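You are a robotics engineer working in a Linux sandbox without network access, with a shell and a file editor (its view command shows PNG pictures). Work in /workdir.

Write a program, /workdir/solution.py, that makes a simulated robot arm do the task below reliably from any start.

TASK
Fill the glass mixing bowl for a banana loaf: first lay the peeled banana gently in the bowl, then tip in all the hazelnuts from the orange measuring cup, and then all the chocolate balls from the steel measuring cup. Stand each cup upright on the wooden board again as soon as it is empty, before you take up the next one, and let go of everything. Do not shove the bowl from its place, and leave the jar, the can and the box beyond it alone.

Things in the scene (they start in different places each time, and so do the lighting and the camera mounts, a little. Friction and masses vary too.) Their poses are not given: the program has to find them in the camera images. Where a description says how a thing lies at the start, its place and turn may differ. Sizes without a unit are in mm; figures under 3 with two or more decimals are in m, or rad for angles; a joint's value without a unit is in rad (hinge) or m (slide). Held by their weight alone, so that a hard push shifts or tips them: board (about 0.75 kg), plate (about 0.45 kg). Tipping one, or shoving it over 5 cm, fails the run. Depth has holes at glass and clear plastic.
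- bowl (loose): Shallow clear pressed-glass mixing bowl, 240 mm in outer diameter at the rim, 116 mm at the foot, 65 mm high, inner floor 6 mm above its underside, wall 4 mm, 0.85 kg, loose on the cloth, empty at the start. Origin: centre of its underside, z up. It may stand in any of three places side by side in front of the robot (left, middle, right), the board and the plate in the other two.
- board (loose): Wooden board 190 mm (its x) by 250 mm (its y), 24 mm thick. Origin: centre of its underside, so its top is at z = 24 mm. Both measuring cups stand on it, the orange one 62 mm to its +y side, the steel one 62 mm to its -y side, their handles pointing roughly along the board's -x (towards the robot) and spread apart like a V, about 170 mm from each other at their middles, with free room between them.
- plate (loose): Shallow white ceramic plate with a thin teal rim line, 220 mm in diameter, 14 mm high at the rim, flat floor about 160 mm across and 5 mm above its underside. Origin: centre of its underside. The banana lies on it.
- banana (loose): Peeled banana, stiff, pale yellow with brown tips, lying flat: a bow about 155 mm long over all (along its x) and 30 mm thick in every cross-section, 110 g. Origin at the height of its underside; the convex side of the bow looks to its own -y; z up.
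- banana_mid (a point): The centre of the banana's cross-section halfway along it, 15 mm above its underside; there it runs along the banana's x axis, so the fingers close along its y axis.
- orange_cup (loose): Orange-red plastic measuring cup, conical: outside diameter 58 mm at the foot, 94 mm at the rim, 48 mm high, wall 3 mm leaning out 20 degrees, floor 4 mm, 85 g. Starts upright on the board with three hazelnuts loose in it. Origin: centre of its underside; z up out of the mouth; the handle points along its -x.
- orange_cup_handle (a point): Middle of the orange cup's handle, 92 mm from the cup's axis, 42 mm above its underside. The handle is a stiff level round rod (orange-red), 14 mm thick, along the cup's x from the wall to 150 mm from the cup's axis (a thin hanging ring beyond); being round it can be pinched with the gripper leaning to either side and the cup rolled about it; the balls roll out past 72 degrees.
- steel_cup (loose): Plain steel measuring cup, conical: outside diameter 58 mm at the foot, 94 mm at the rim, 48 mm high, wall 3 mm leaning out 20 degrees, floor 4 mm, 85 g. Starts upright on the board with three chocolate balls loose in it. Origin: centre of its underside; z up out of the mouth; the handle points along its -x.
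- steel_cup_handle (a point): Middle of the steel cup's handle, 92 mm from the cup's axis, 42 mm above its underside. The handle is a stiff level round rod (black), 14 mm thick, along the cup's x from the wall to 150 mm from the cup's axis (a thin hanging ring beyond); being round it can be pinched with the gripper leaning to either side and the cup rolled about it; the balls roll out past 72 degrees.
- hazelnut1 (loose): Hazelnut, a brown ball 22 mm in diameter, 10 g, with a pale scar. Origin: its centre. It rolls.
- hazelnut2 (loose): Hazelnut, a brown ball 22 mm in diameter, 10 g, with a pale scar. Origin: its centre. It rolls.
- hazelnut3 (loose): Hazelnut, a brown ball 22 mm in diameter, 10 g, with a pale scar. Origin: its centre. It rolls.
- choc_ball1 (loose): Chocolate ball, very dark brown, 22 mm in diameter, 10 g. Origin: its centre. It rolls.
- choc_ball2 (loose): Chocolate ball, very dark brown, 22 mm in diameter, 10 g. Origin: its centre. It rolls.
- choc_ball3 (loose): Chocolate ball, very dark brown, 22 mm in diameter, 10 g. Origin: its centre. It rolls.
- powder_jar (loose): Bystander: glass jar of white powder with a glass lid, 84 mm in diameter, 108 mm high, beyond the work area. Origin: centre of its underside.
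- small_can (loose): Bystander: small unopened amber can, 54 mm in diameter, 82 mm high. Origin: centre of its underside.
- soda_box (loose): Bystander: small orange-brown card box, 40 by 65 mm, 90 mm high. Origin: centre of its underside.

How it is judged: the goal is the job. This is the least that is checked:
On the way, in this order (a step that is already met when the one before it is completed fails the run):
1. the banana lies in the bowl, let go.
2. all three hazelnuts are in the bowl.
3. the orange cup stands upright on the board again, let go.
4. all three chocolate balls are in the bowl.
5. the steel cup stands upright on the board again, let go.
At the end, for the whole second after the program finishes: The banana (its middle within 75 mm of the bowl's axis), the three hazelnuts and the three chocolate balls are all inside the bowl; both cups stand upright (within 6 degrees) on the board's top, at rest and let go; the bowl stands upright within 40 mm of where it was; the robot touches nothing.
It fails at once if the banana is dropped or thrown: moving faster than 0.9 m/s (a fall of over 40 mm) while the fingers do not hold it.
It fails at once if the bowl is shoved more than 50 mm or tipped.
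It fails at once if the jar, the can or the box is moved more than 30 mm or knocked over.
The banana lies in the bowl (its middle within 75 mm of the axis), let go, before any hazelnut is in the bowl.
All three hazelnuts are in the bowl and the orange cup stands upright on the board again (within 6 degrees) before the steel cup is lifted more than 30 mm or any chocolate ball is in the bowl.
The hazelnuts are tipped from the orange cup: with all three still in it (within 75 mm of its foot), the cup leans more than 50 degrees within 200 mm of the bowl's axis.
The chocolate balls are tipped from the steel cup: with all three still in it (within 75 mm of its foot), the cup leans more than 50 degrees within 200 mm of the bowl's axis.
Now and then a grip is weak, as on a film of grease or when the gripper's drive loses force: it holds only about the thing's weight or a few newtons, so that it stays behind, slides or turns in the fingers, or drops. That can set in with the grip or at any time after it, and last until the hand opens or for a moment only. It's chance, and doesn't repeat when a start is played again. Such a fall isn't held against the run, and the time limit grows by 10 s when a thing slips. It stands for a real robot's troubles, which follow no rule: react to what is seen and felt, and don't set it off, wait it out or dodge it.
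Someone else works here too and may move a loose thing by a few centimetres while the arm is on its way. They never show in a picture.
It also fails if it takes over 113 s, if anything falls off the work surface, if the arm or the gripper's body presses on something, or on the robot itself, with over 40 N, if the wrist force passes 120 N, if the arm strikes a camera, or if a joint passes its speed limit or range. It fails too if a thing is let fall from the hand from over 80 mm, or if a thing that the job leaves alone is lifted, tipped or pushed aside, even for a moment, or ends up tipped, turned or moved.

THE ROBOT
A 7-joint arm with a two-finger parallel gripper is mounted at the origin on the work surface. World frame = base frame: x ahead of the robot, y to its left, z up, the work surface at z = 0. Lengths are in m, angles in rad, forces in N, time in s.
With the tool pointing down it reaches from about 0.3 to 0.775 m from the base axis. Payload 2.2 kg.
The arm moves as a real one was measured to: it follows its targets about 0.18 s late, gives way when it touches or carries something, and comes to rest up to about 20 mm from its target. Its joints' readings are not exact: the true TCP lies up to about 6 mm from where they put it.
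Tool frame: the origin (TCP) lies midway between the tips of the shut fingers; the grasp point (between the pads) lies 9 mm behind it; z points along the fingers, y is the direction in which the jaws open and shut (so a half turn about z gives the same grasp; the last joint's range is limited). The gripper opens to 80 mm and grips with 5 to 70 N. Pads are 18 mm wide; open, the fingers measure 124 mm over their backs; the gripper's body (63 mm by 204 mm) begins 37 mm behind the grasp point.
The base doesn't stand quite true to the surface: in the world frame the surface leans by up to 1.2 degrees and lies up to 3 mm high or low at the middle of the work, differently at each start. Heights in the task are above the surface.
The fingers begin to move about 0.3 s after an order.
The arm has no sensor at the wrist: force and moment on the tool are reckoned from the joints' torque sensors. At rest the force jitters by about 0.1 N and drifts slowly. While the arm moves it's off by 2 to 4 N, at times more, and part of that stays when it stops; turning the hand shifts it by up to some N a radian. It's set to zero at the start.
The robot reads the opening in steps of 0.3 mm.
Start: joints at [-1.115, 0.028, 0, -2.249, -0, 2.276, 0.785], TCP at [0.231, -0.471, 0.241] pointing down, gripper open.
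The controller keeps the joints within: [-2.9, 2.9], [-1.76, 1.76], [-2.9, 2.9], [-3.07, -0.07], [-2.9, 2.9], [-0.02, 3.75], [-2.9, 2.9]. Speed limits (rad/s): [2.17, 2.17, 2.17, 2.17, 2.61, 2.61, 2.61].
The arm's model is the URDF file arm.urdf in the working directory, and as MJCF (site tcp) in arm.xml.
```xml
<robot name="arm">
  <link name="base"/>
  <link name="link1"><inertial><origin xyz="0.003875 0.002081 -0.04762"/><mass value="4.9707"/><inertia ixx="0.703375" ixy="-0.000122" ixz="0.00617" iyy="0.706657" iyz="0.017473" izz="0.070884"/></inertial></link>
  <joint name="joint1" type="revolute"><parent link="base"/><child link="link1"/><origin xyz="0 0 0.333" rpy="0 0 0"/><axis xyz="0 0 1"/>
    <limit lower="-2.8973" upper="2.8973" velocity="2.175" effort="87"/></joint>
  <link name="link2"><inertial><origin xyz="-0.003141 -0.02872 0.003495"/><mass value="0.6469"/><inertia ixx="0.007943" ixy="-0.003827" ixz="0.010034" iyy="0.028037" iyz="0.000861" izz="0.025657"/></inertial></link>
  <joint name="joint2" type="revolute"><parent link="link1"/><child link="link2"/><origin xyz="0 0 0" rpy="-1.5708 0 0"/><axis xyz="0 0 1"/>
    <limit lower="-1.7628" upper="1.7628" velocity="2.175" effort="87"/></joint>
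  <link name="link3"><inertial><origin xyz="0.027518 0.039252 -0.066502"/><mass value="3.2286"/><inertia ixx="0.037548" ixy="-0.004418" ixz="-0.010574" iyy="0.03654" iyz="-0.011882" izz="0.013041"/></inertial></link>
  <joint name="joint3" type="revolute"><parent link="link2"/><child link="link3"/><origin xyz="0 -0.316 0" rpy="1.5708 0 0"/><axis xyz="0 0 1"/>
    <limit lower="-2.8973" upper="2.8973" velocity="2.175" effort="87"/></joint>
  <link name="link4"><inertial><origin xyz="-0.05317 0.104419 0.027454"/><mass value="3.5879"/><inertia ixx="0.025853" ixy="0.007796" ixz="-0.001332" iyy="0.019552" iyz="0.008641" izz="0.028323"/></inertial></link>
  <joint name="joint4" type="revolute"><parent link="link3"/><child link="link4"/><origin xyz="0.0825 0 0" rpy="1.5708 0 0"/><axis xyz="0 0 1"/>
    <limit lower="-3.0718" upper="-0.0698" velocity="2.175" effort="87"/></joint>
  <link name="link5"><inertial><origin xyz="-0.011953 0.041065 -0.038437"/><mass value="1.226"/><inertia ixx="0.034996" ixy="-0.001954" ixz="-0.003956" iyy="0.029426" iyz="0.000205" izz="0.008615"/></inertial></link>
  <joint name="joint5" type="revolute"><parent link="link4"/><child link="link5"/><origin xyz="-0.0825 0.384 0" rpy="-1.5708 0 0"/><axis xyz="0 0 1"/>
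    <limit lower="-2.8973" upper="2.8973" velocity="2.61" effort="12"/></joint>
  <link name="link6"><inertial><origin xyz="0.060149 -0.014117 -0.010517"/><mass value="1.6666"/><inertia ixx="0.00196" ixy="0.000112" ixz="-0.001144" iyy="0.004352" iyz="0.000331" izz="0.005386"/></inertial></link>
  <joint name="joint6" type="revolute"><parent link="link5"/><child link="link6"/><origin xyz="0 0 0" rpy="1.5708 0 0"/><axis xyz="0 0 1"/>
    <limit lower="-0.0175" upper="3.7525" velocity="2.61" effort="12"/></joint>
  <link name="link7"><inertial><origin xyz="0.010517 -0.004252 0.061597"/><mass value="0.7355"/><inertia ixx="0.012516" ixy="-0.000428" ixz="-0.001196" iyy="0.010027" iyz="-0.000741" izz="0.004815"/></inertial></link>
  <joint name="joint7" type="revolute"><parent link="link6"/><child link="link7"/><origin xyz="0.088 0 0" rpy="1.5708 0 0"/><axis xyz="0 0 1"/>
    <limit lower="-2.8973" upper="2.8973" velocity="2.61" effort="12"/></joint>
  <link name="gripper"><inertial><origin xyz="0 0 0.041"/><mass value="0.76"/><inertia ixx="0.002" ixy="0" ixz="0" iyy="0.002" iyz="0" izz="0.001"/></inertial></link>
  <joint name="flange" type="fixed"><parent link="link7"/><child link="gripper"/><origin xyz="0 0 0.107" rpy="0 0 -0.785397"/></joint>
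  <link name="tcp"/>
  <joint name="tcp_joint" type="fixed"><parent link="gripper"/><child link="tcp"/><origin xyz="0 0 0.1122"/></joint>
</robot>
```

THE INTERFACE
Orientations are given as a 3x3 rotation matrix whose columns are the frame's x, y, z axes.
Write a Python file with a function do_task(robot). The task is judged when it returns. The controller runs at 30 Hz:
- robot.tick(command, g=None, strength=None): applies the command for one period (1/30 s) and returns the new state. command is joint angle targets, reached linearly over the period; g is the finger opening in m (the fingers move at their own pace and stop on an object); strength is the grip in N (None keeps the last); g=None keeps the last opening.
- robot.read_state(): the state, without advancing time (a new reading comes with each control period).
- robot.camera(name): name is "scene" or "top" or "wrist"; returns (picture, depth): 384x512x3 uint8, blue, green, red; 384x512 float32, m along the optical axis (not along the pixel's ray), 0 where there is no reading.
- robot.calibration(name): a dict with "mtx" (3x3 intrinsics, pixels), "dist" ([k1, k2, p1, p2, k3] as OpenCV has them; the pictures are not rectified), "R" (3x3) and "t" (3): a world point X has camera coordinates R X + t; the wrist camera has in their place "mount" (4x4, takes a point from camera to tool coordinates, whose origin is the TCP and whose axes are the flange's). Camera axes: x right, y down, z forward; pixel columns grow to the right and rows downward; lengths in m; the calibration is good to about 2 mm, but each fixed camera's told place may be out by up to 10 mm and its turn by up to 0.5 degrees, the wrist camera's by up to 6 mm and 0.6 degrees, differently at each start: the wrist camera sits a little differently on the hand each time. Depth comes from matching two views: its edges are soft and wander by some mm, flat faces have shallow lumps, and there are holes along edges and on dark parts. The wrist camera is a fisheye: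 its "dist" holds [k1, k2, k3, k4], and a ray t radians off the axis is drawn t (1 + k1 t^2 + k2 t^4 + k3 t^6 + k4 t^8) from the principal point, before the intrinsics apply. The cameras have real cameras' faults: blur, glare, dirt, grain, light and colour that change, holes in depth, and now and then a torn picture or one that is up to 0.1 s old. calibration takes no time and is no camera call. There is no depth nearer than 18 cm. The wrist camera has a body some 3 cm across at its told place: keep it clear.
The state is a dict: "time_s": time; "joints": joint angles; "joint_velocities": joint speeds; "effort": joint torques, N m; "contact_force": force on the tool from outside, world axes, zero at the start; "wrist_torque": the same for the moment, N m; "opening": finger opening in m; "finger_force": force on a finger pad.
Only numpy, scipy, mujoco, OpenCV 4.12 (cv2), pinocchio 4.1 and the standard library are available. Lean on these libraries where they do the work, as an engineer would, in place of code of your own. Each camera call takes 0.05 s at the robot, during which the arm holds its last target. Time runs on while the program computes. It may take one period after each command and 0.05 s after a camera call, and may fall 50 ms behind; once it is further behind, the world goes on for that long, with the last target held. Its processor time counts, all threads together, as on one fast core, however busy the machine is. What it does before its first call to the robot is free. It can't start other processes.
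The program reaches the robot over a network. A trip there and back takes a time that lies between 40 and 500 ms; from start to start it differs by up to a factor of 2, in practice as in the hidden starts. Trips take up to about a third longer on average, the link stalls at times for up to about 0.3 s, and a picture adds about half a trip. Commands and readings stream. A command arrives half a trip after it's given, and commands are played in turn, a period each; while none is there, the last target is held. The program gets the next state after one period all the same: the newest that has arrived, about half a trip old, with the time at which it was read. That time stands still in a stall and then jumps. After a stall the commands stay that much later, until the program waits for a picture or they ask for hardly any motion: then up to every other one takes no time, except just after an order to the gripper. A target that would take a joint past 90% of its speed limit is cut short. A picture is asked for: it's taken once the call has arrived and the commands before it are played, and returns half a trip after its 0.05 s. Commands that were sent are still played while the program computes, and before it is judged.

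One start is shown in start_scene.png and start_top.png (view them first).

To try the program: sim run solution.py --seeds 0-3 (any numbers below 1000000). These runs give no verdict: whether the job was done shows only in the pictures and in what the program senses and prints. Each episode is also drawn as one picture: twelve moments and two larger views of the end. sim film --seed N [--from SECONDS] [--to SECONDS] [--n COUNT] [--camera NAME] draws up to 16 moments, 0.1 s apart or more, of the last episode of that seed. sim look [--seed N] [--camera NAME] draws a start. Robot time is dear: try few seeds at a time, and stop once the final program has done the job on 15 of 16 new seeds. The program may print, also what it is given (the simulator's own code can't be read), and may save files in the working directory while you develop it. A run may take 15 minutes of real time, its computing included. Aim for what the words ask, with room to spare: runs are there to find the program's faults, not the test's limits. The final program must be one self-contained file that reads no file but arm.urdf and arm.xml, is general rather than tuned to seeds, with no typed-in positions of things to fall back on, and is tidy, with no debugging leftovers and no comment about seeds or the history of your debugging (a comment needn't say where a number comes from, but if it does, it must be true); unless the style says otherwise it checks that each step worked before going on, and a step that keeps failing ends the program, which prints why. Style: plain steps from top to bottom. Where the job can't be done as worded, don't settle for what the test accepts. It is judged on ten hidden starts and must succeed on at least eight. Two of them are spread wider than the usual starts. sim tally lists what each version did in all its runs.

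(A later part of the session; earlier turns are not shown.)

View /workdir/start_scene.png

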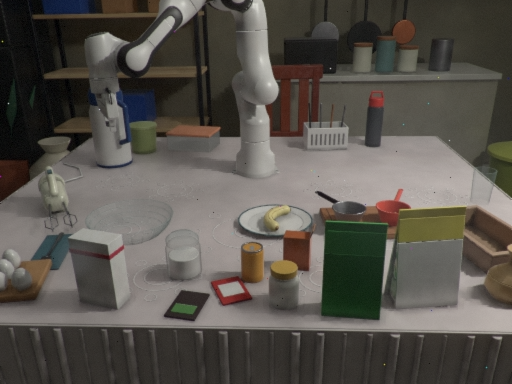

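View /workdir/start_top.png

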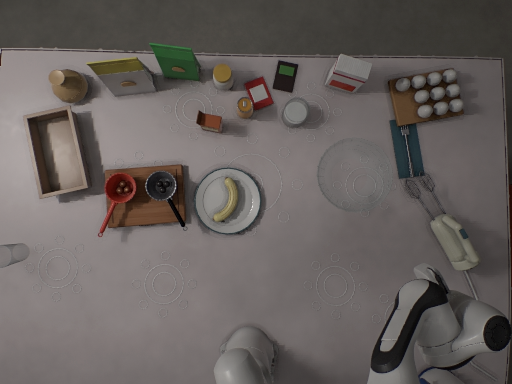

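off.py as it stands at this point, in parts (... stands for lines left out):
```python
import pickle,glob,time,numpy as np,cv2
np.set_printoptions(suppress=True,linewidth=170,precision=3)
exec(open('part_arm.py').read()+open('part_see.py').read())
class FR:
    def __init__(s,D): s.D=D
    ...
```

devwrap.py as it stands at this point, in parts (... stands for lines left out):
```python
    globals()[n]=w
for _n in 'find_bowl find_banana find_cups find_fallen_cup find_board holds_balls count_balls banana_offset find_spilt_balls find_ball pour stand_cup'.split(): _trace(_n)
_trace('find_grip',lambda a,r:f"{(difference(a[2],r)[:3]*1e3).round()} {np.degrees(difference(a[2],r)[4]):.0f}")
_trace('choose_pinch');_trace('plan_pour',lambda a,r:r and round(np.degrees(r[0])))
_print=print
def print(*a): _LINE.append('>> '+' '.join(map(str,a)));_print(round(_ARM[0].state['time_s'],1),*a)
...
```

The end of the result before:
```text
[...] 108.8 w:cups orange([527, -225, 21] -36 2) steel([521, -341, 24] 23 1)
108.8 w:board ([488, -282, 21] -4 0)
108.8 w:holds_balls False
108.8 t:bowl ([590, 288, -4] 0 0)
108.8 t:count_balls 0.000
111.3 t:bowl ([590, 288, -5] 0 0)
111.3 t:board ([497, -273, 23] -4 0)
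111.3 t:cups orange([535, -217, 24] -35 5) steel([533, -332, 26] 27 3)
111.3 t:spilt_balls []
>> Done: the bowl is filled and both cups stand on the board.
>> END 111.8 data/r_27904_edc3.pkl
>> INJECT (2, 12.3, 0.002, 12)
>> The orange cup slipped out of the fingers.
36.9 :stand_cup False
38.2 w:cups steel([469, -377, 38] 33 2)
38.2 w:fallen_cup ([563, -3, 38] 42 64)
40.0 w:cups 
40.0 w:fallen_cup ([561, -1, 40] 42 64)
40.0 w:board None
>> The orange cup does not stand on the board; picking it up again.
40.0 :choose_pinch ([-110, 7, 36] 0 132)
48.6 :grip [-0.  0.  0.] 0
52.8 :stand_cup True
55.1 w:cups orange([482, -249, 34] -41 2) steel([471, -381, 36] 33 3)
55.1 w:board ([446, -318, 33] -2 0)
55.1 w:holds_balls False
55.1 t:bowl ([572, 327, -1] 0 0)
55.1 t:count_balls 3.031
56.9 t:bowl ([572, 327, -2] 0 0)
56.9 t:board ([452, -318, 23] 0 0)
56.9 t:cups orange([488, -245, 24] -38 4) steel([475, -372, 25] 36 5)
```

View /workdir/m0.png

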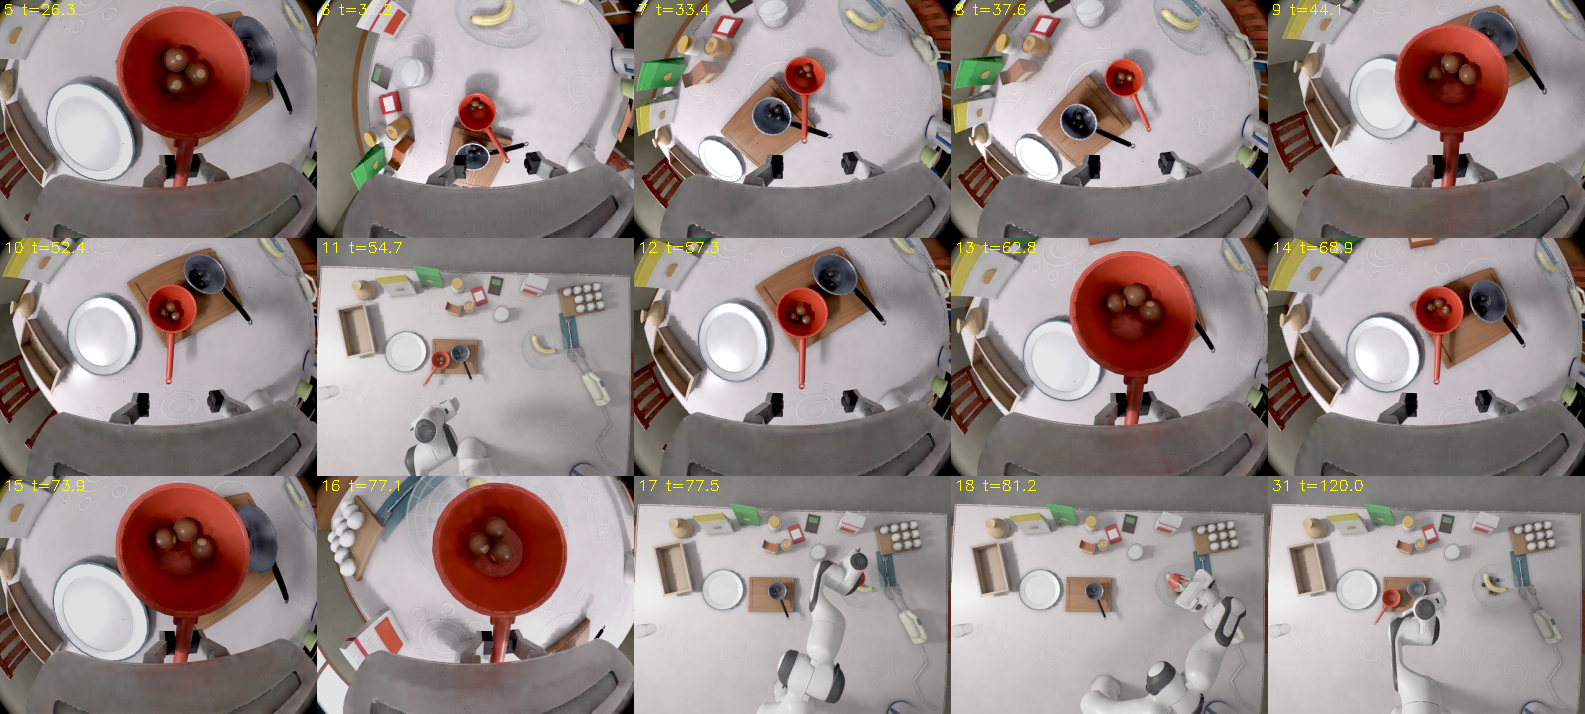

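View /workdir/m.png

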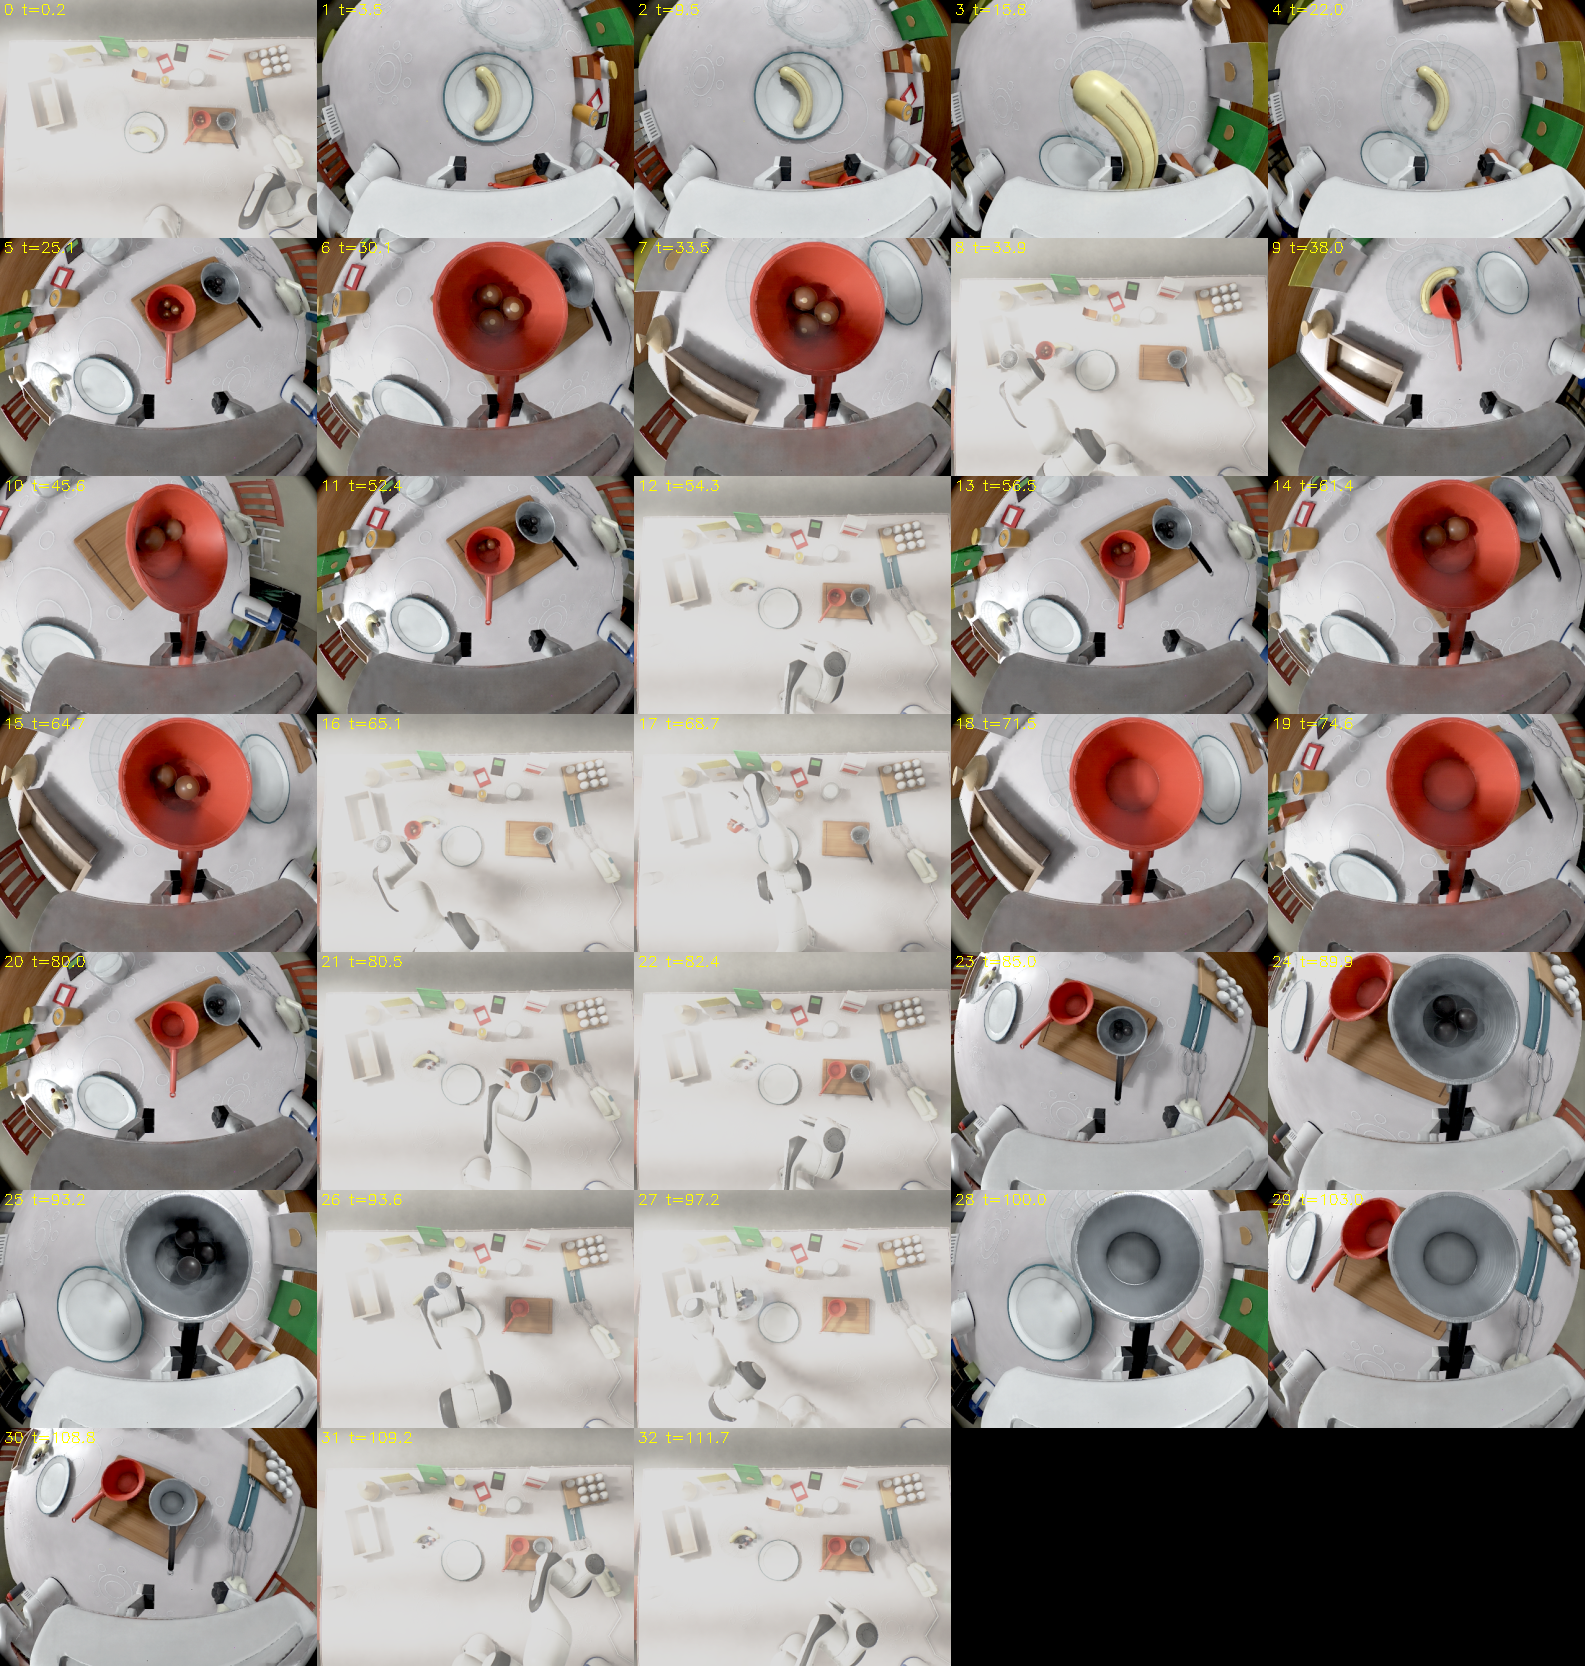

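```bash
cd /workdir; cat > v11.py <<'E'
from off import *
out=[];seen=set()
for fn in sorted(glob.glob('data/r_*pkl'))[::-1]:
    D=pickle.load(open(fn,'rb'))
    if fn[-8:] in seen or len(D['pics'])<10: continue
    seen.add(fn[-8:]);arm=Arm(FR(D));C={n:Camera(arm,n) for n in('top','wrist')}
    o=[]
    for n,p,s in D['pics']:
        arm.state=s;c=C[n]
        if n=='wrist' and (s['opening']<.04 or arm.tool[2,3]<.18):continue
        v=View(c,arm.tool@c.mount if n=='wrist' else c.mount,*p)
        for k,T in find_cups(v).items():
            l=transform(np.linalg.inv(T),v.points);m=(np.minimum(*cup_distances(l))<.006)&(l[:,2]>.02)&(np.hypot(*l[:,:2].T)>.03);col=v.colours[m]
            o.append((n[0]+k[0],np.median(col[:,1]/col[:,2])))
    print(fn,{k:np.round([min(x for a,x in o if a==k),max(x for a,x in o if a==k)],2).tolist() for k in sorted({a for a,_ in o})})
    n,p,s=D['pics'][-1]
    if n=='top':
        c=C[n];v=View(c,c.mount,*p);b=find_bowl(v);X=transform(c.mount,c.rays*p[1][...,None]);H=X[...,2]-v.surface(X)
        h=cv2.applyColorMap(np.clip(H/.04*255,0,255).astype('u1'),cv2.COLORMAP_JET);h[p[1]==0]=0
        u=c.project(transform(np.linalg.inv(c.mount),b[:3,3])).astype(int);cr=lambda I:cv2.resize(I[u[1]-30:u[1]+30,u[0]-30:u[0]+30],(180,180),interpolation=0)
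        out.append(np.vstack([cr(p[0]),cr(h)]))
cv2.imwrite('m.png',np.hstack(out[:10]))
E
python3 v11.py
```

View /workdir/m.png

```text
data/r_27930_7f0b.pkl {'to': [0.3799999952316284, 0.4000000059604645], 'ts': [1.0399999618530273, 1.0700000524520874], 'wo': [0.2199999988079071, 0.4099999964237213], 'ws': [1.0499999523162842, 1.100000023841858]}
data/r_27904_edc3.pkl {'to': [0.5199999809265137, 0.6000000238418579], 'ts': [1.0, 1.0099999904632568], 'wo': [0.23000000417232513, 0.3400000035762787], 'ws': [1.0700000524520874, 1.0800000429153442]}
data/r_27864_a651.pkl {'to': [0.3700000047683716, 0.3700000047683716], 'ts': [1.0800000429153442, 1.0800000429153442], 'wo': [0.07999999821186066, 0.09000000357627869], 'ws': [1.149999976158142, 1.25]}
data/r_27664_dcb6.pkl {'to': [0.4099999964237213, 0.5], 'ts': [1.0199999809265137, 1.0299999713897705], 'wo': [0.25, 0.6100000143051147], 'ws': [1.0299999713897705, 1.1399999856948853]}
data/r_27562_3ccd.pkl {'to': [0.33000001311302185, 1.0299999713897705], 'ts': [1.059999942779541, 1.0800000429153442], 'wo': [0.1899999976158142, 0.25999999046325684], 'ws': [1.0299999713897705, 1.090000033378601]}
data/r_27502_c355.pkl {'to': [0.47999998927116394, 0.5099999904632568], 'ts': [0.9900000095367432, 0.9900000095367432], 'wo': [0.07000000029802322, 0.4300000071525574], 'ws': [0.7799999713897705, 1.1799999475479126]}
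data/r_27296_ef50.pkl {'to': [0.33000001311302185, 0.4399999976158142], 'ts': [1.0499999523162842, 1.0700000524520874], 'wo': [0.20000000298023224, 0.23000000417232513], 'ws': [1.2000000476837158, 1.2799999713897705]}
data/r_27265_6709.pkl {'to': [0.36000001430511475, 0.3700000047683716], 'ts': [0.8999999761581421, 1.0], 'wo': [0.27000001072883606, 0.28999999165534973], 'ws': [1.0, 1.0299999713897705]}
data/r_27264_18eb.pkl {'to': [0.36000001430511475, 0.3799999952316284], 'ts': [0.9300000071525574, 0.9900000095367432], 'wo': [0.20999999344348907, 0.25], 'ws': [1.0199999809265137, 1.0299999713897705]}
data/r_26735_8aaf.pkl {'to': [0.38999998569488525, 0.4000000059604645], 'ts': [1.0299999713897705, 1.0299999713897705], 'wo': [0.27000001072883606, 0.550000011920929], 'ws': [1.0499999523162842, 1.1399999856948853]}
data/r_26732_cd6c.pkl {'to': [0.36000001430511475, 0.3700000047683716], 'ts': [0.9900000095367432, 0.9900000095367432], 'wo': [0.07000000029802322, 0.15000000596046448], 'ws': [0.9399999976158142, 0.9800000190734863]}
data/r_26732_3205.pkl {'to': [0.4000000059604645, 0.4399999976158142], 'ts': [1.0399999618530273, 1.0399999618530273], 'wo': [0.07000000029802322, 0.10000000149011612], 'ws': [1.0, 1.1799999475479126]}
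```

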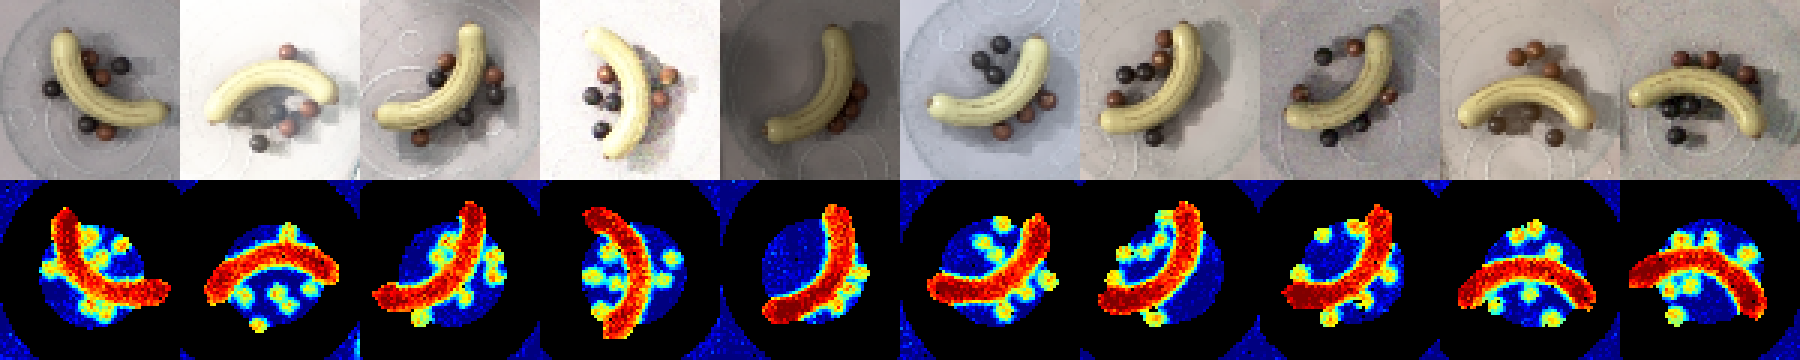

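```bash
cd /workdir; python3 - <<'E'
def rep(s,a,b):
    assert a in s,a
    return s.replace(a,b)
def cut(s,a,b,new):
    i=s.index(a);j=s.index(b,i);return s[:i]+new+s[j:]
s=open('part_arm.py').read()
s=rep(s,'''def gap(A, B):''','''def levelled(T):
    return pose(T[:3, 3], heading(T))


def circle(radius, z, count):
    return np.c_[radius * unit(np.linspace(0, 2 * np.pi, count, endpoint=False)).T, np.full(count, z)]


def gap(A, B):''')
s=rep(s,'''

class StepFailed''','''
OTHER = {"orange": "steel", "steel": "orange"}


class StepFailed''')
s=rep(s,"BALL_RADIUS = 0.011\n","BALL_RADIUS = 0.011\nJAR_HEIGHT = 0.108\n")
s+='''
def in_fingers_way(T, opening, points):
    """How many of the points lie where the fingers go as they shut."""
    local = transform(np.linalg.inv(T), points) - [0, 0, -0.022]
    return np.sum(np.all(np.abs(local) < [0.012, opening / 2 + 0.014, 0.024], axis=1))

'''
open('part_arm.py','w').write(s)

s=open('part_see.py').read()
s=rep(s,'''        return View(self, *self.snap())
''','''        for _ in range(TRIES - 1):
            with suppress(StepFailed):
                return View(self, *self.snap())
        return View(self, *self.snap())
''')
s=rep(s,"(green < 0.68 * red) & (blue < 0.68 * red)","(green < 0.72 * red) & (blue < 0.72 * red)")
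s=cut(s,"    low = (view.heights > 0.014)","        points = view.points[patch]",'''    low = view.heights < 0.12
    coloured = view.clusters(low & (view.heights > 0.014) & is_yellow(view.colours), 0.002)
    washed_out = view.clusters(low & (view.heights > 0.02) & is_yellow(view.colours, 1.0) & (view.colours[:, 1] > 0.6), 0.002)
    for patch in coloured + washed_out:
''')
s=rep(s,"    found = {}\n    angles","    found = []\n    angles")
s=cut(s,'''            if cover.max() < 0.35:''',"def find_fallen_cup",'''            if cover.max() < 0.35 or any(np.linalg.norm(cup[:2, 3] - centre) < 0.06 for _, cup in found):
                continue
            cup = pose([*centre, view.surface(centre) + floor], angles[np.argmax(cover)] + np.pi)
            near = np.flatnonzero((level > 0.012) & (np.linalg.norm(view.points[:, :2] - centre, axis=1) < 0.16))
            local = transform(np.linalg.inv(cup), view.points[near])
            near = near[(np.minimum(*cup_distances(local)) < 0.01) & (np.hypot(*local[:, :2].T) > 0.028)]
            greyness = np.median(view.colours[near, 1] / view.colours[near, 2])
            found.append((greyness, fit_cup(view.points[near], cup)))
    greyest = max([0.87] + [greyness for greyness, _ in found])
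    return {"orange" if greyness < min(greyest - 0.12, 0.88) else "steel": cup for greyness, cup in found[::-1]}


''')
s=rep(s,'''    circle = unit(np.linspace(0, 2 * np.pi, 36, endpoint=False)).T
    rims = np.array([np.c_[circle * (RIM_RADIUS + side), np.full(36, CUP_HEIGHT)] for side in (-0.0015, 0.0015)])
''','''    rims = np.array([circle(RIM_RADIUS + side, CUP_HEIGHT, 36) for side in (-0.0015, 0.0015)])
''')
s=cut(s,"def ball_coloured","def find_ball(",'''def count_balls(view, bowl):
    """About how many balls a top view shows in the bowl, from the area of the dark bumps in it."""
    inside = (np.linalg.norm(view.points[:, :2] - bowl[:2, 3], axis=1) < 0.095) & (np.abs(view.heights - 0.032) < 0.018)
    dark = view.colours[inside, 1] < 0.76 * np.percentile(np.r_[view.colours[inside, 1], 0], 70)
    pixel = view.place[2, 3] / view.camera.mtx[0, 0]
    return dark.sum() * pixel ** 2 / (np.pi * BALL_RADIUS ** 2)


def find_spilt_balls(view, first_view, bowl, board, cups):
    """Roughly where balls lie loose: low bumps in a top view that were not there at first."""
    def widened(mask, by):
        return cv2.dilate(np.uint8(mask), np.uint8(ring(0, by, by) > 0)) > 0

    beyond_board = (np.abs(transform(np.linalg.inv(board), np.dstack([GRID, 0 * GRID[..., 0]]))[..., :2])
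                    - BOARD_SIZE / 2).max(axis=-1)
    bare_at_first = first_view.chart(first_view.heights < 0.012) | first_view.chart(is_yellow(first_view.colours))
    bare_at_first = widened(bare_at_first, 0.004) & ~widened(first_view.chart(first_view.heights > 0.085), 0.03)
    on_cloth = view.chart(np.abs(view.heights - 0.022) < 0.009) & bare_at_first & (beyond_board > 0.008)
    on_board = view.chart(np.abs(view.heights - BOARD_HEIGHT - 0.02) < 0.009) & (beyond_board < 0)
    spots = ((on_cloth & view.chart(view.colours[:, 1] < 0.8)) | on_board) > 0
    spots &= ~widened(view.chart(view.heights > 0.06), 0.009)
    spots &= np.linalg.norm(GRID - bowl[:2, 3], axis=-1) > 0.1
    for cup in cups:
        spots &= np.linalg.norm(GRID - cup[:2, 3], axis=-1) > RIM_RADIUS
    spots = cv2.morphologyEx(np.uint8(spots), cv2.MORPH_OPEN, np.ones((3, 3), np.uint8))
    _, _, stats, centres = cv2.connectedComponentsWithStats(spots)
    balls = stats[1:, cv2.CC_STAT_AREA] * CELL ** 2 / (np.pi * BALL_RADIUS ** 2)
    return [GRID[0, 0] + CELL * centre[::-1] for centre in centres[1:][(balls > 0.3) & (balls < 3.5)]]


''')
s=rep(s,'''    on = (np.abs(view.heights - BOARD_HEIGHT) < 0.006) & (view.colours[:, 2] > 1.25 * view.colours[:, 0])
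    top = view.chart(on).astype(np.float32)''','''    top = view.chart(np.abs(view.heights - BOARD_HEIGHT) < 0.006).astype(np.float32)''')
s=s[:s.index("def find_tall_things")]+'''def find_clutter(view, bowl, board):
    """Points on the things that stand around the work, from a top view with the arm out of the way."""
    rays = view.camera.rays @ view.place[:3, :3].T
    points = view.place[:3, 3] + rays * view.depth[..., None]
    heights = np.where(view.depth > 0, points[..., 2] - view.surface(points), 0)
    off_arm = cv2.dilate(np.uint8(heights > view.camera.arm.tool[2, 3]), np.ones((13, 13))) == 0
    # Glass gives no depth: a big hole is taken to stand as high as the jar.
    glass = cv2.morphologyEx(np.uint8(view.depth == 0), cv2.MORPH_OPEN, np.ones((9, 9))) > 0
    points[glass] = view.place[:3, 3] + rays[glass] * (JAR_HEIGHT - view.place[2, 3]) / rays[glass, 2:]
    is_bowl = glass & (np.linalg.norm(points[..., :2] - bowl[:2, 3], axis=-1) < BOWL_RADIUS + 0.025)
    local = transform(np.linalg.inv(board), points)
    is_cup = (np.abs(local[..., 0] + 0.04) < 0.135) & (np.abs(local[..., 1]) < 0.2) & (heights < 0.085) & ~glass
    return points[((heights > 0.05) | glass) & off_arm & ~is_bowl & ~is_cup & (points[..., 0] > GRID_X[0])][::2]

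'''
open('part_see.py','w').write(s)
s=open('part_arm.py').read();s=rep(s,'"""\nimport cv2','"""\nfrom contextlib import suppress\nfrom itertools import product\n\nimport cv2');open('part_arm.py','w').write(s)

s=open('part_task.py').read().replace("scene.tall","scene.clutter").replace("self.tall","self.clutter")
s=cut(s,"        self.clutter = find_tall","    def look_from_top",'''        self.full = {"orange": True, "steel": True}
        self.clutter = find_clutter(view, self.bowl, self.board)
        self.first_seen = {"bowl": self.bowl, "banana": self.banana, "board": self.board}
        self.offsets, self.shift = [], np.zeros(2)

    def align_top_camera(self, name, seen):
        """Learn the top camera's offset from the first wrist sightings; the median allows for a moved thing."""
        if name not in self.first_seen:
            return
        offset = seen[:2, 3] - self.first_seen.pop(name)[:2, 3]
        if np.linalg.norm(offset) < 0.03:
            self.offsets.append(offset)
            step = np.median(self.offsets, axis=0) - self.shift
            self.shift += step
            self.top.mount = pose([*step, 0]) @ self.top.mount
            self.clutter += [*step, 0]
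            if "bowl" in self.first_seen:
                self.bowl = pose([*step, 0]) @ self.bowl
            if "board" in self.first_seen:
                self.board = pose([*step, 0]) @ self.board
                self.cups = {name: pose([*step, 0]) @ cup for name, cup in self.cups.items()}

    def ground(self, T):
        """About the z of the work surface under a pose."""
        return self.first_view.surface(T[:3, 3])

''')
s=rep(s,'''        for _ in range(TRIES):
            cup = self.cups[name]
            over = over_handle(cup, self.bowl[2, 3] + LOOK_HEIGHT + (0.02 if self.on_board(cup) else 0.06))
''','''        for attempt in range(TRIES):
            cup = self.cups[name]
            height = self.ground(cup) + LOOK_HEIGHT + (0.02 if self.on_board(cup) and not attempt else 0.06)
            over = hand_down([*transform(cup, [-PINCH_REACH, 0, HANDLE_HEIGHT])[:2], height], heading(cup))
''')
s=rep(s,'''                    self.align_top_camera("board", board)
''','''                    self.align_top_camera("board", board)
                if self.on_board(seen):
                    self.full[name] = holds_balls(view, seen)
''')
s=cut(s,"    def obstacles","    def free_spot",'''    def look_for_spilt_balls(self):
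        self.step_aside()
        view = self.look_from_top([name for name, cup in self.cups.items() if self.on_board(cup)])
        first = View(self.top, self.top.mount, self.first_view.picture, self.first_view.depth)
        return find_spilt_balls(view, first, self.bowl, self.board, self.cups.values())

    def obstacles(self, view):
        """Points for the hand to keep off: what a wrist view shows, the rims and the clutter."""
        around = view.points[(view.heights > 0.02) & (np.linalg.norm(view.points - view.place[:3, 3], axis=1) < 0.4)]
        rims = [transform(cup, circle(RIM_RADIUS, CUP_HEIGHT, 60)) for cup in self.cups.values()]
        rims.append(transform(self.bowl, circle(BOWL_RADIUS, BOWL_HEIGHT, 180)))
        return np.vstack([around[::max(1, len(around) // 2500)], *rims, self.clutter])

''')
s=cut(s,'OTHER = {',"def across","")
s=cut(s,"def over_handle","# ------","")
s=rep(s,"    scene.look_for_banana()\n    for","    view = scene.look_for_banana()\n    for")
s=rep(s,"if pick_up_banana(arm, scene):","if pick_up_banana(arm, scene, view):")
s=cut(s,"def pick_up_banana","    if not arm.descend(grasp)",'''def pick_up_banana(arm, scene, view):
    """Grip the banana across its middle, squarely unless the gripper's body would touch a neighbour."""
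    obstacles = scene.obstacles(view)
    obstacles = obstacles[np.linalg.norm(obstacles - scene.banana[:3, 3], axis=1) < 0.2]
    obstacles = obstacles[obstacles[:, 2] > scene.banana[2, 3] + BANANA_THICKNESS / 2 + 0.006]
    square = hand_down(scene.banana[:3, 3], across(scene.banana))
    grasp, best_cost = None, np.inf
    for aside, turn, roll in product((0, 0.01, -0.01), (0, 0.3, -0.3), (0, 0.2, -0.2)):
        hand = square @ pose([0, aside, 0], turn, 0, roll) @ pose([0, 0, PAD_DEPTH - 0.001 - 0.015 * abs(roll)])
        cost = 10 * abs(aside) + abs(turn) + 1.5 * abs(roll)
        if cost < best_cost:
            cost += 100 * max(0, 0.012 - clearance([hand], obstacles))
            if cost < best_cost:
                grasp, best_cost = hand, cost
''')
s=cut(s,"def empty_cup","def pinch(",'''def empty_cup(arm, scene, name, balls_wanted):
    """Steps 2 and 3, or 4 and 5: the cup's balls are tipped into the bowl and it stands on the board again."""
    arm.set_fingers(0.06)
    view = scene.look_for_cup(name)
    scene.full[name], spilt = True, []
    for _ in range(TRIES + 2):
        grip = pick_up_cup(arm, scene, name, view)
        upset = bool(spilt)
        if grip is not None:
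            can_pour = scene.full[name] and not spilt and underside(grip) > 0.005
            level = can_pour and pour(arm, scene, name, grip)
            upset |= not stand_cup(arm, scene, name, grip, level)
        arm.set_fingers(0.06)
        view = scene.look_for_cup(name)
        standing = scene.on_board(scene.cups[name])
        if standing and not scene.full[name]:
            upset |= count_balls(scene.look_from_top(), scene.bowl) < balls_wanted - 0.8
        if upset and (standing or scene.full[name]):
            spilt = scene.look_for_spilt_balls()
            if standing:
                return_balls(arm, scene, name, spilt)
                spilt = []
            if scene.full[name]:
                arm.set_fingers(0.06)
                view = scene.look_for_cup(name)
        if standing and not scene.full[name]:
            return
        print(f"The {name} cup {'is not empty' if standing else 'does not stand on the board'}; taking it up again.")
    raise StepFailed(f"the {name} cup could not be emptied and stood on the board")


''')
s=cut(s,"    options = []\n    for roll","def pick_up_cup",'''    options = []
    rolls, leans = np.radians([0, 12, -12, 24, -24, 33, -33, 48, -48, 63, -63]), np.radians([0, 15, -15, 30, -30])
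    for roll, lean, reach in product(rolls, leans, (PINCH_REACH, 0.1, 0.12)):
        hand = cup @ pinch(roll, lean, reach)
        cost = abs(roll) + abs(lean) + 0.8 * (np.pi - tilt(hand)) + 10 * (reach - PINCH_REACH)
        if underside(hand) > floor + 0.012 and tilt(hand) > np.radians(125):
            options.append((cost, roll, lean, reach))
    obstacles = obstacles[np.linalg.norm(obstacles - cup[:3, 3], axis=1) < 0.35]
    foreign = obstacles[np.minimum(*cup_distances(transform(np.linalg.inv(cup), obstacles))) > 0.007]
    for room, in_the_way in ((0.016, 4), (0.005, 4), (0.005, np.inf)):
        for _, *choice in sorted(options)[:50]:
            hand = cup @ pinch(*choice)
            if (in_fingers_way(hand, 0.06, foreign) < in_the_way
                    and clearance([hand, backed(hand, 0.04)], obstacles) > room and arm.can_reach(hand)):
                return pinch(*choice)
    raise StepFailed("there is no room for the hand at the cup's handle")


''')
s=rep(s,'''    lifted = at_height(cup, max(cup[2, 3], scene.board[2, 3] - BOARD_HEIGHT + CARRY_HEIGHT))
''','''    lifted = at_height(levelled(cup), max(cup[2, 3], scene.ground(cup) + CARRY_HEIGHT))
''')
s=rep(s,"        arm.wait(0.6)\n","        arm.wait(0.6)\n        scene.full[name] = False\n")
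s=rep(s,'''        scene.cups[name] = pose([*below[:2], scene.bowl[2, 3]], heading(arm.tool))''','''        scene.cups[name] = pose([*below[:2], scene.ground(arm.tool)], heading(arm.tool @ np.linalg.inv(grip) @ pose(pitch=-1)))''') if False else s
s=cut(s,"def gather_spilt_balls","def return_ball(",'''def return_balls(arm, scene, name, spots):
    """Put the spilt balls back in the cup, to be tipped in properly."""
    for _ in range(TRIES):
        results = [return_ball(arm, scene, name, spot) for spot in spots]
        scene.full[name] |= any(results)
        if all(result is None for result in results):
            return
        spots = scene.look_for_spilt_balls()
    raise StepFailed("spilt balls could not be picked up")


''')
s=cut(s,"    beside = view.points[","    hand = max(",'''    beside = view.points[(np.linalg.norm(view.points - ball, axis=1) > 0.015) & (view.points[:, 2] > ball[2] - 0.002)]

    def room(hand):
        return min(clearance([hand], obstacles), 0.02) - 0.0005 * in_fingers_way(hand, 0.042, beside)

''')
s=rep(s,"scene.bowl[2, 3] + floor + 0.17","scene.first_view.surface(spot) + floor + 0.17")
open('part_task.py','w').write(s)
s=open('devwrap.py').read();s=rep(s,"_trace('choose_pinch')","""_d=Arm.descend
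def _nd(s,T,**k):
    r=_d(s,T,**k);_LINE.append(f"{s.state['time_s']:.1f} descend {_f(T)} {r} err {(difference(T,s.tool)[:3]*1e3).round(1)}");return r
Arm.descend=_nd
_trace('choose_pinch')""");open('devwrap.py','w').write(s)
E
sh mk.sh
cat > v12.py <<'E'
from off import *
out=[];seen=set()
for fn in sorted(glob.glob('data/r_*pkl'))[::-1]:
    D=pickle.load(open(fn,'rb'))
    if fn[-8:] in seen or len(D['pics'])<10: continue
    seen.add(fn[-8:]);arm=Arm(FR(D));arm.state=D['pics'][0][2];c=Camera(arm,'top')
    V=[View(c,c.mount,*p) for n,p,s in D['pics'] if n=='top'];v0=V[0];b=find_bowl(v0);bo=find_board(v0);cu=find_cups(v0);cl=find_clutter(v0,b,bo)
    print(fn,f(find_banana(v0)),f(bo),list(cu),len(cl))
    print('   ',[round(float(count_balls(v,b)),1) for v in V],[np.round(find_spilt_balls(v,v0,b,bo,cu.values()),2).tolist() for v in V])
    # the balls in the bowl must be seen as spilt when the bowl is said to be elsewhere
    im=v0.picture.copy()
    for u in c.project(transform(np.linalg.inv(c.mount),cl)).astype(int): im[min(383,max(0,u[1])),min(511,max(0,u[0]))]=(0,255,0)
    out.append(im[30:290])
cv2.imwrite('m.png',np.vstack([np.hstack(out[i:i+3]) for i in(0,3,6,9)]))
E
python3 v12.py
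```

View /workdir/m.png

```text
data/r_27930_7f0b.pkl ([497.7, 369.2, 29.3], 100.6, 0.0) ([497.0, 108.0, 27.8], 0.0, 0.0) ['steel', 'orange'] 4594
    [0.0, 1.5, 1.2, 1.6, 5.5, 5.3, 0.0, 8.0, 8.9] [[[0.48, -0.61], [0.47, -0.56], [0.53, -0.59], [0.57, -0.57]], [[0.47, 0.18], [0.47, -0.56], [0.49, -0.6], [0.52, 0.1], [0.54, -0.58], [0.55, -0.52], [0.57, -0.56]], [[0.51, -0.59], [0.48, -0.55], [0.51, -0.54], [0.52, 0.1], [0.57, -0.57]], [[0.52, 0.1], [0.54, -0.59]], [[0.48, -0.61], [0.47, -0.56], [0.49, -0.55], [0.52, 0.1], [0.54, -0.59], [0.52, -0.53], [0.55, -0.52]], [[0.55, -0.58]], [[0.47, -0.56], [0.48, -0.61], [0.51, -0.54], [0.53, -0.59], [0.57, -0.56]], [[0.49, -0.6], [0.52, -0.53], [0.52, -0.59], [0.54, -0.58], [0.57, -0.56]], [[0.47, -0.56], [0.48, -0.61], [0.53, -0.59], [0.54, -0.53], [0.57, -0.56]]]
data/r_27904_edc3.pkl ([455.5, 91.6, 16.9], 69.8, 0.0) ([481.8, -270.0, 22.8], -4.0, 0.0) ['steel', 'orange'] 4485
    [0.0, 0.3, 1.9, 0.6, 0.6, 4.0, 1.8, 1.1, 1.4, 4.2, 7.0] [[[0.49, -0.6], [0.5, -0.54], [0.52, -0.59], [0.55, -0.58], [0.56, -0.56]], [[0.38, 0.18], [0.41, 0.19], [0.42, 0.19], [0.48, -0.6], [0.48, 0.19], [0.52, -0.59]], [[0.46, -0.57], [0.47, -0.61], [0.5, -0.59], [0.49, -0.55], [0.56, -0.56]], [], [], [[0.49, -0.6], [0.49, -0.55]], [[0.45, -0.57], [0.49, -0.54], [0.52, -0.59]], [[0.48, -0.6], [0.5, -0.55], [0.51, -0.59]], [], [[0.56, -0.56]], [[0.46, -0.56], [0.48, -0.6], [0.5, -0.55], [0.52, -0.59], [0.54, -0.52], [0.56, -0.56]]]
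data/r_27864_a651.pkl ([585.2, 46.6, 17.8], 129.7, 0.0) ([446.0, -306.0, 23.0], 0.0, 0.0) ['steel', 'orange'] 4603
    [0.0, 0.6, 2.0, 6.9, 7.4, 0.9, 2.3, 9.7] [[[0.5, -0.59], [0.47, -0.55], [0.53, -0.52], [0.54, -0.5], [0.56, -0.57]], [[0.47, -0.6], [0.53, -0.58], [0.57, -0.56]], [[0.47, -0.61], [0.47, -0.55], [0.52, -0.58], [0.57, -0.55]], [[0.52, -0.59], [0.57, -0.55], [0.68, 0.12]], [[0.47, -0.55], [0.52, -0.59], [0.57, -0.56], [0.69, 0.11]], [[0.48, -0.54], [0.52, -0.54], [0.54, -0.5], [0.57, -0.55], [0.7, 0.1]], [[0.46, -0.56], [0.51, -0.59], [0.51, -0.53], [0.54, -0.51], [0.57, -0.55]], [[0.51, -0.58], [0.56, -0.56]]]
data/r_27664_dcb6.pkl ([458.6, -392.4, 24.0], 165.5, 0.0) ([581.2, 26.8, 21.9], 4.0, 0.0) ['orange', 'steel'] 4546
    [0.0, 3.3, 1.2, 5.2, 0.5, 3.0, 7.7, 6.9] [[[0.47, -0.41], [0.5, -0.59], [0.51, -0.41], [0.53, -0.54], [0.54, -0.59]], [[0.47, -0.56], [0.49, -0.6], [0.53, -0.59], [0.57, -0.58]], [[0.48, -0.56], [0.5, -0.59], [0.52, -0.54], [0.57, -0.58]], [[0.51, -0.59]], [[0.52, -0.59]], [[0.47, -0.56], [0.49, -0.6], [0.51, -0.59], [0.55, -0.59]], [[0.51, -0.59], [0.52, -0.55], [0.53, -0.59]], [[0.51, -0.59], [0.55, -0.52], [0.58, -0.55]]]
data/r_27562_3ccd.pkl ([598.7, 180.4, 22.8], 170.9, 0.0) ([593.1, -99.0, 27.8], 2.0, 0.0) ['steel', 'orange'] 4639
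    [0.0, 0.1, 13.0, 3.5, 5.4] [[[0.46, -0.57], [0.5, -0.6], [0.57, -0.58]], [[0.47, -0.57], [0.5, -0.6], [0.51, -0.55], [0.57, -0.56]], [], [[0.47, -0.57], [0.5, -0.55]], [[0.47, -0.57], [0.51, -0.6], [0.51, -0.55], [0.56, -0.59], [0.57, -0.56]]]
data/r_27502_c355.pkl ([488.0, -50.8, 15.4], 152.2, 0.0) ([470.0, 231.0, 24.6], 0.0, 0.0) ['orange', 'steel'] 4742
    [0.0, 2.3, 0.6, 2.3, 4.8, 5.8, 0.0, 7.0, 6.8] [[[0.49, -0.6], [0.49, -0.07], [0.5, -0.54], [0.53, -0.54], [0.53, -0.59], [0.55, -0.58]], [[0.5, -0.59], [0.5, -0.55], [0.53, -0.59], [0.55, -0.58]], [[0.46, -0.57], [0.5, -0.6], [0.55, -0.58], [0.57, -0.56]], [[0.5, -0.6], [0.5, -0.55], [0.56, -0.57]], [[0.46, -0.57], [0.47, -0.56], [0.5, -0.6], [0.53, -0.59], [0.55, -0.58], [0.57, -0.56]], [[0.49, -0.6], [0.47, -0.56], [0.51, -0.54], [0.53, -0.59], [0.54, -0.51], [0.56, -0.57]], [[0.47, -0.56], [0.49, -0.6], [0.5, -0.54], [0.53, -0.59], [0.55, -0.59], [0.57, -0.56]], [[0.46, -0.56], [0.5, -0.6], [0.55, -0.57]], [[0.46, -0.56], [0.48, -0.6], [0.56, -0.57]]]
data/r_27296_ef50.pkl ([563.1, 39.2, 22.2], 136.9, 0.0) ([592.7, -276.0, 21.0], -6.0, 0.0) ['steel', 'orange'] 4813
    [0.0, 2.6, 0.3, 5.6, 5.6, 1.2, 2.4, 8.6, 8.5] [[[0.51, -0.6], [0.48, -0.56], [0.5, -0.55], [0.52, -0.54], [0.56, -0.58], [0.62, 0.01]], [[0.47, -0.62], [0.53, -0.59], [0.51, -0.55]], [[0.48, -0.61], [0.51, -0.55], [0.53, -0.6], [0.56, -0.58], [0.68, 0.03]], [[0.47, -0.61], [0.48, -0.56], [0.51, -0.55], [0.52, -0.6], [0.55, -0.51]], [[0.46, -0.57], [0.5, -0.6], [0.48, -0.55], [0.51, -0.55], [0.55, -0.51]], [[0.51, -0.6], [0.48, -0.55], [0.51, -0.55], [0.67, 0.07]], [[0.46, -0.57], [0.5, -0.6], [0.51, -0.55], [0.59, 0.14]], [[0.48, -0.61]], [[0.48, -0.61], [0.51, -0.55], [0.51, -0.59], [0.53, -0.54], [0.57, -0.56]]]
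data/r_27265_6709.pkl ([459.2, 278.0, 26.2], 151.4, 0.0) ([587.0, -288.0, 28.9], 2.0, 0.0) ['steel', 'orange'] 4720
    [0.0, 0.7, 0.6, 5.4, 4.3, 1.4, 7.5, 8.1] [[[0.46, -0.57], [0.49, -0.56], [0.51, -0.55], [0.51, 0.26], [0.53, -0.6]], [[0.46, -0.57], [0.51, -0.55], [0.57, -0.56]], [[0.49, -0.61], [0.52, -0.55], [0.54, -0.6], [0.57, -0.56]], [[0.47, -0.56], [0.49, -0.61], [0.53, -0.6], [0.52, -0.55]], [[0.46, -0.57], [0.5, -0.61], [0.51, -0.55]], [[0.46, -0.57], [0.47, -0.62], [0.52, -0.55], [0.52, -0.6], [0.55, -0.59], [0.6, -0.53]], [], [[0.46, -0.57], [0.49, -0.55], [0.51, -0.55], [0.54, -0.59]]]
data/r_27264_18eb.pkl ([421.7, -177.6, 19.2], 69.4, 0.0) ([572.0, 108.0, 19.1], -4.0, 0.0) ['orange', 'steel'] 4534
    [0.0, 2.0, 0.1, 4.2, 0.0, 2.0, 7.7, 8.2] [[[0.37, -0.23], [0.45, -0.57], [0.48, -0.6], [0.5, -0.54], [0.56, -0.56]], [[0.45, -0.08], [0.46, -0.56], [0.5, -0.59], [0.52, -0.53], [0.56, -0.57]], [[0.45, -0.56], [0.51, -0.59], [0.53, -0.59], [0.56, -0.56]], [[0.45, -0.09], [0.46, -0.56], [0.48, -0.6], [0.5, -0.21], [0.51, -0.19], [0.51, -0.17], [0.56, -0.56]], [[0.45, -0.57], [0.47, -0.61], [0.5, -0.55], [0.51, -0.58], [0.52, -0.53], [0.53, -0.59], [0.56, -0.56]], [[0.45, -0.57], [0.49, -0.59], [0.5, -0.55], [0.52, -0.53], [0.56, -0.56]], [[0.44, -0.08], [0.45, -0.57], [0.47, -0.6], [0.5, -0.59], [0.53, -0.59]], [[0.51, -0.59], [0.56, -0.56]]]
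data/r_26735_8aaf.pkl ([485.3, -258.9, 18.7], -162.2, 0.0) ([524.0, 108.0, 28.2], -2.0, 0.0) ['orange', 'steel'] 4595
    [0.0, 10.1] [[[0.44, -0.28], [0.49, -0.55], [0.5, -0.6], [0.52, -0.26], [0.55, -0.59], [0.55, -0.51]], [[0.48, -0.56], [0.48, -0.61], [0.51, -0.6], [0.55, -0.59]]]
data/r_26732_cd6c.pkl ([500.0, 379.6, 21.6], 67.1, 0.0) ([464.0, -330.0, 23.8], 0.0, 0.0) ['steel', 'orange'] 4679
    [0.0, 8.5] [[[0.51, 0.48], [0.53, -0.55]], [[0.5, -0.6], [0.52, -0.55], [0.54, -0.6], [0.55, -0.52]]]
data/r_26732_3205.pkl ([612.9, 246.5, 22.4], 172.0, 0.0) ([545.0, -33.0, 25.2], 2.0, 0.0) ['steel', 'orange'] 4617
    [0.0, 8.8] [[[0.47, -0.54], [0.47, -0.59], [0.51, -0.53], [0.72, 0.23]], [[0.47, -0.54], [0.5, -0.53]]]
```

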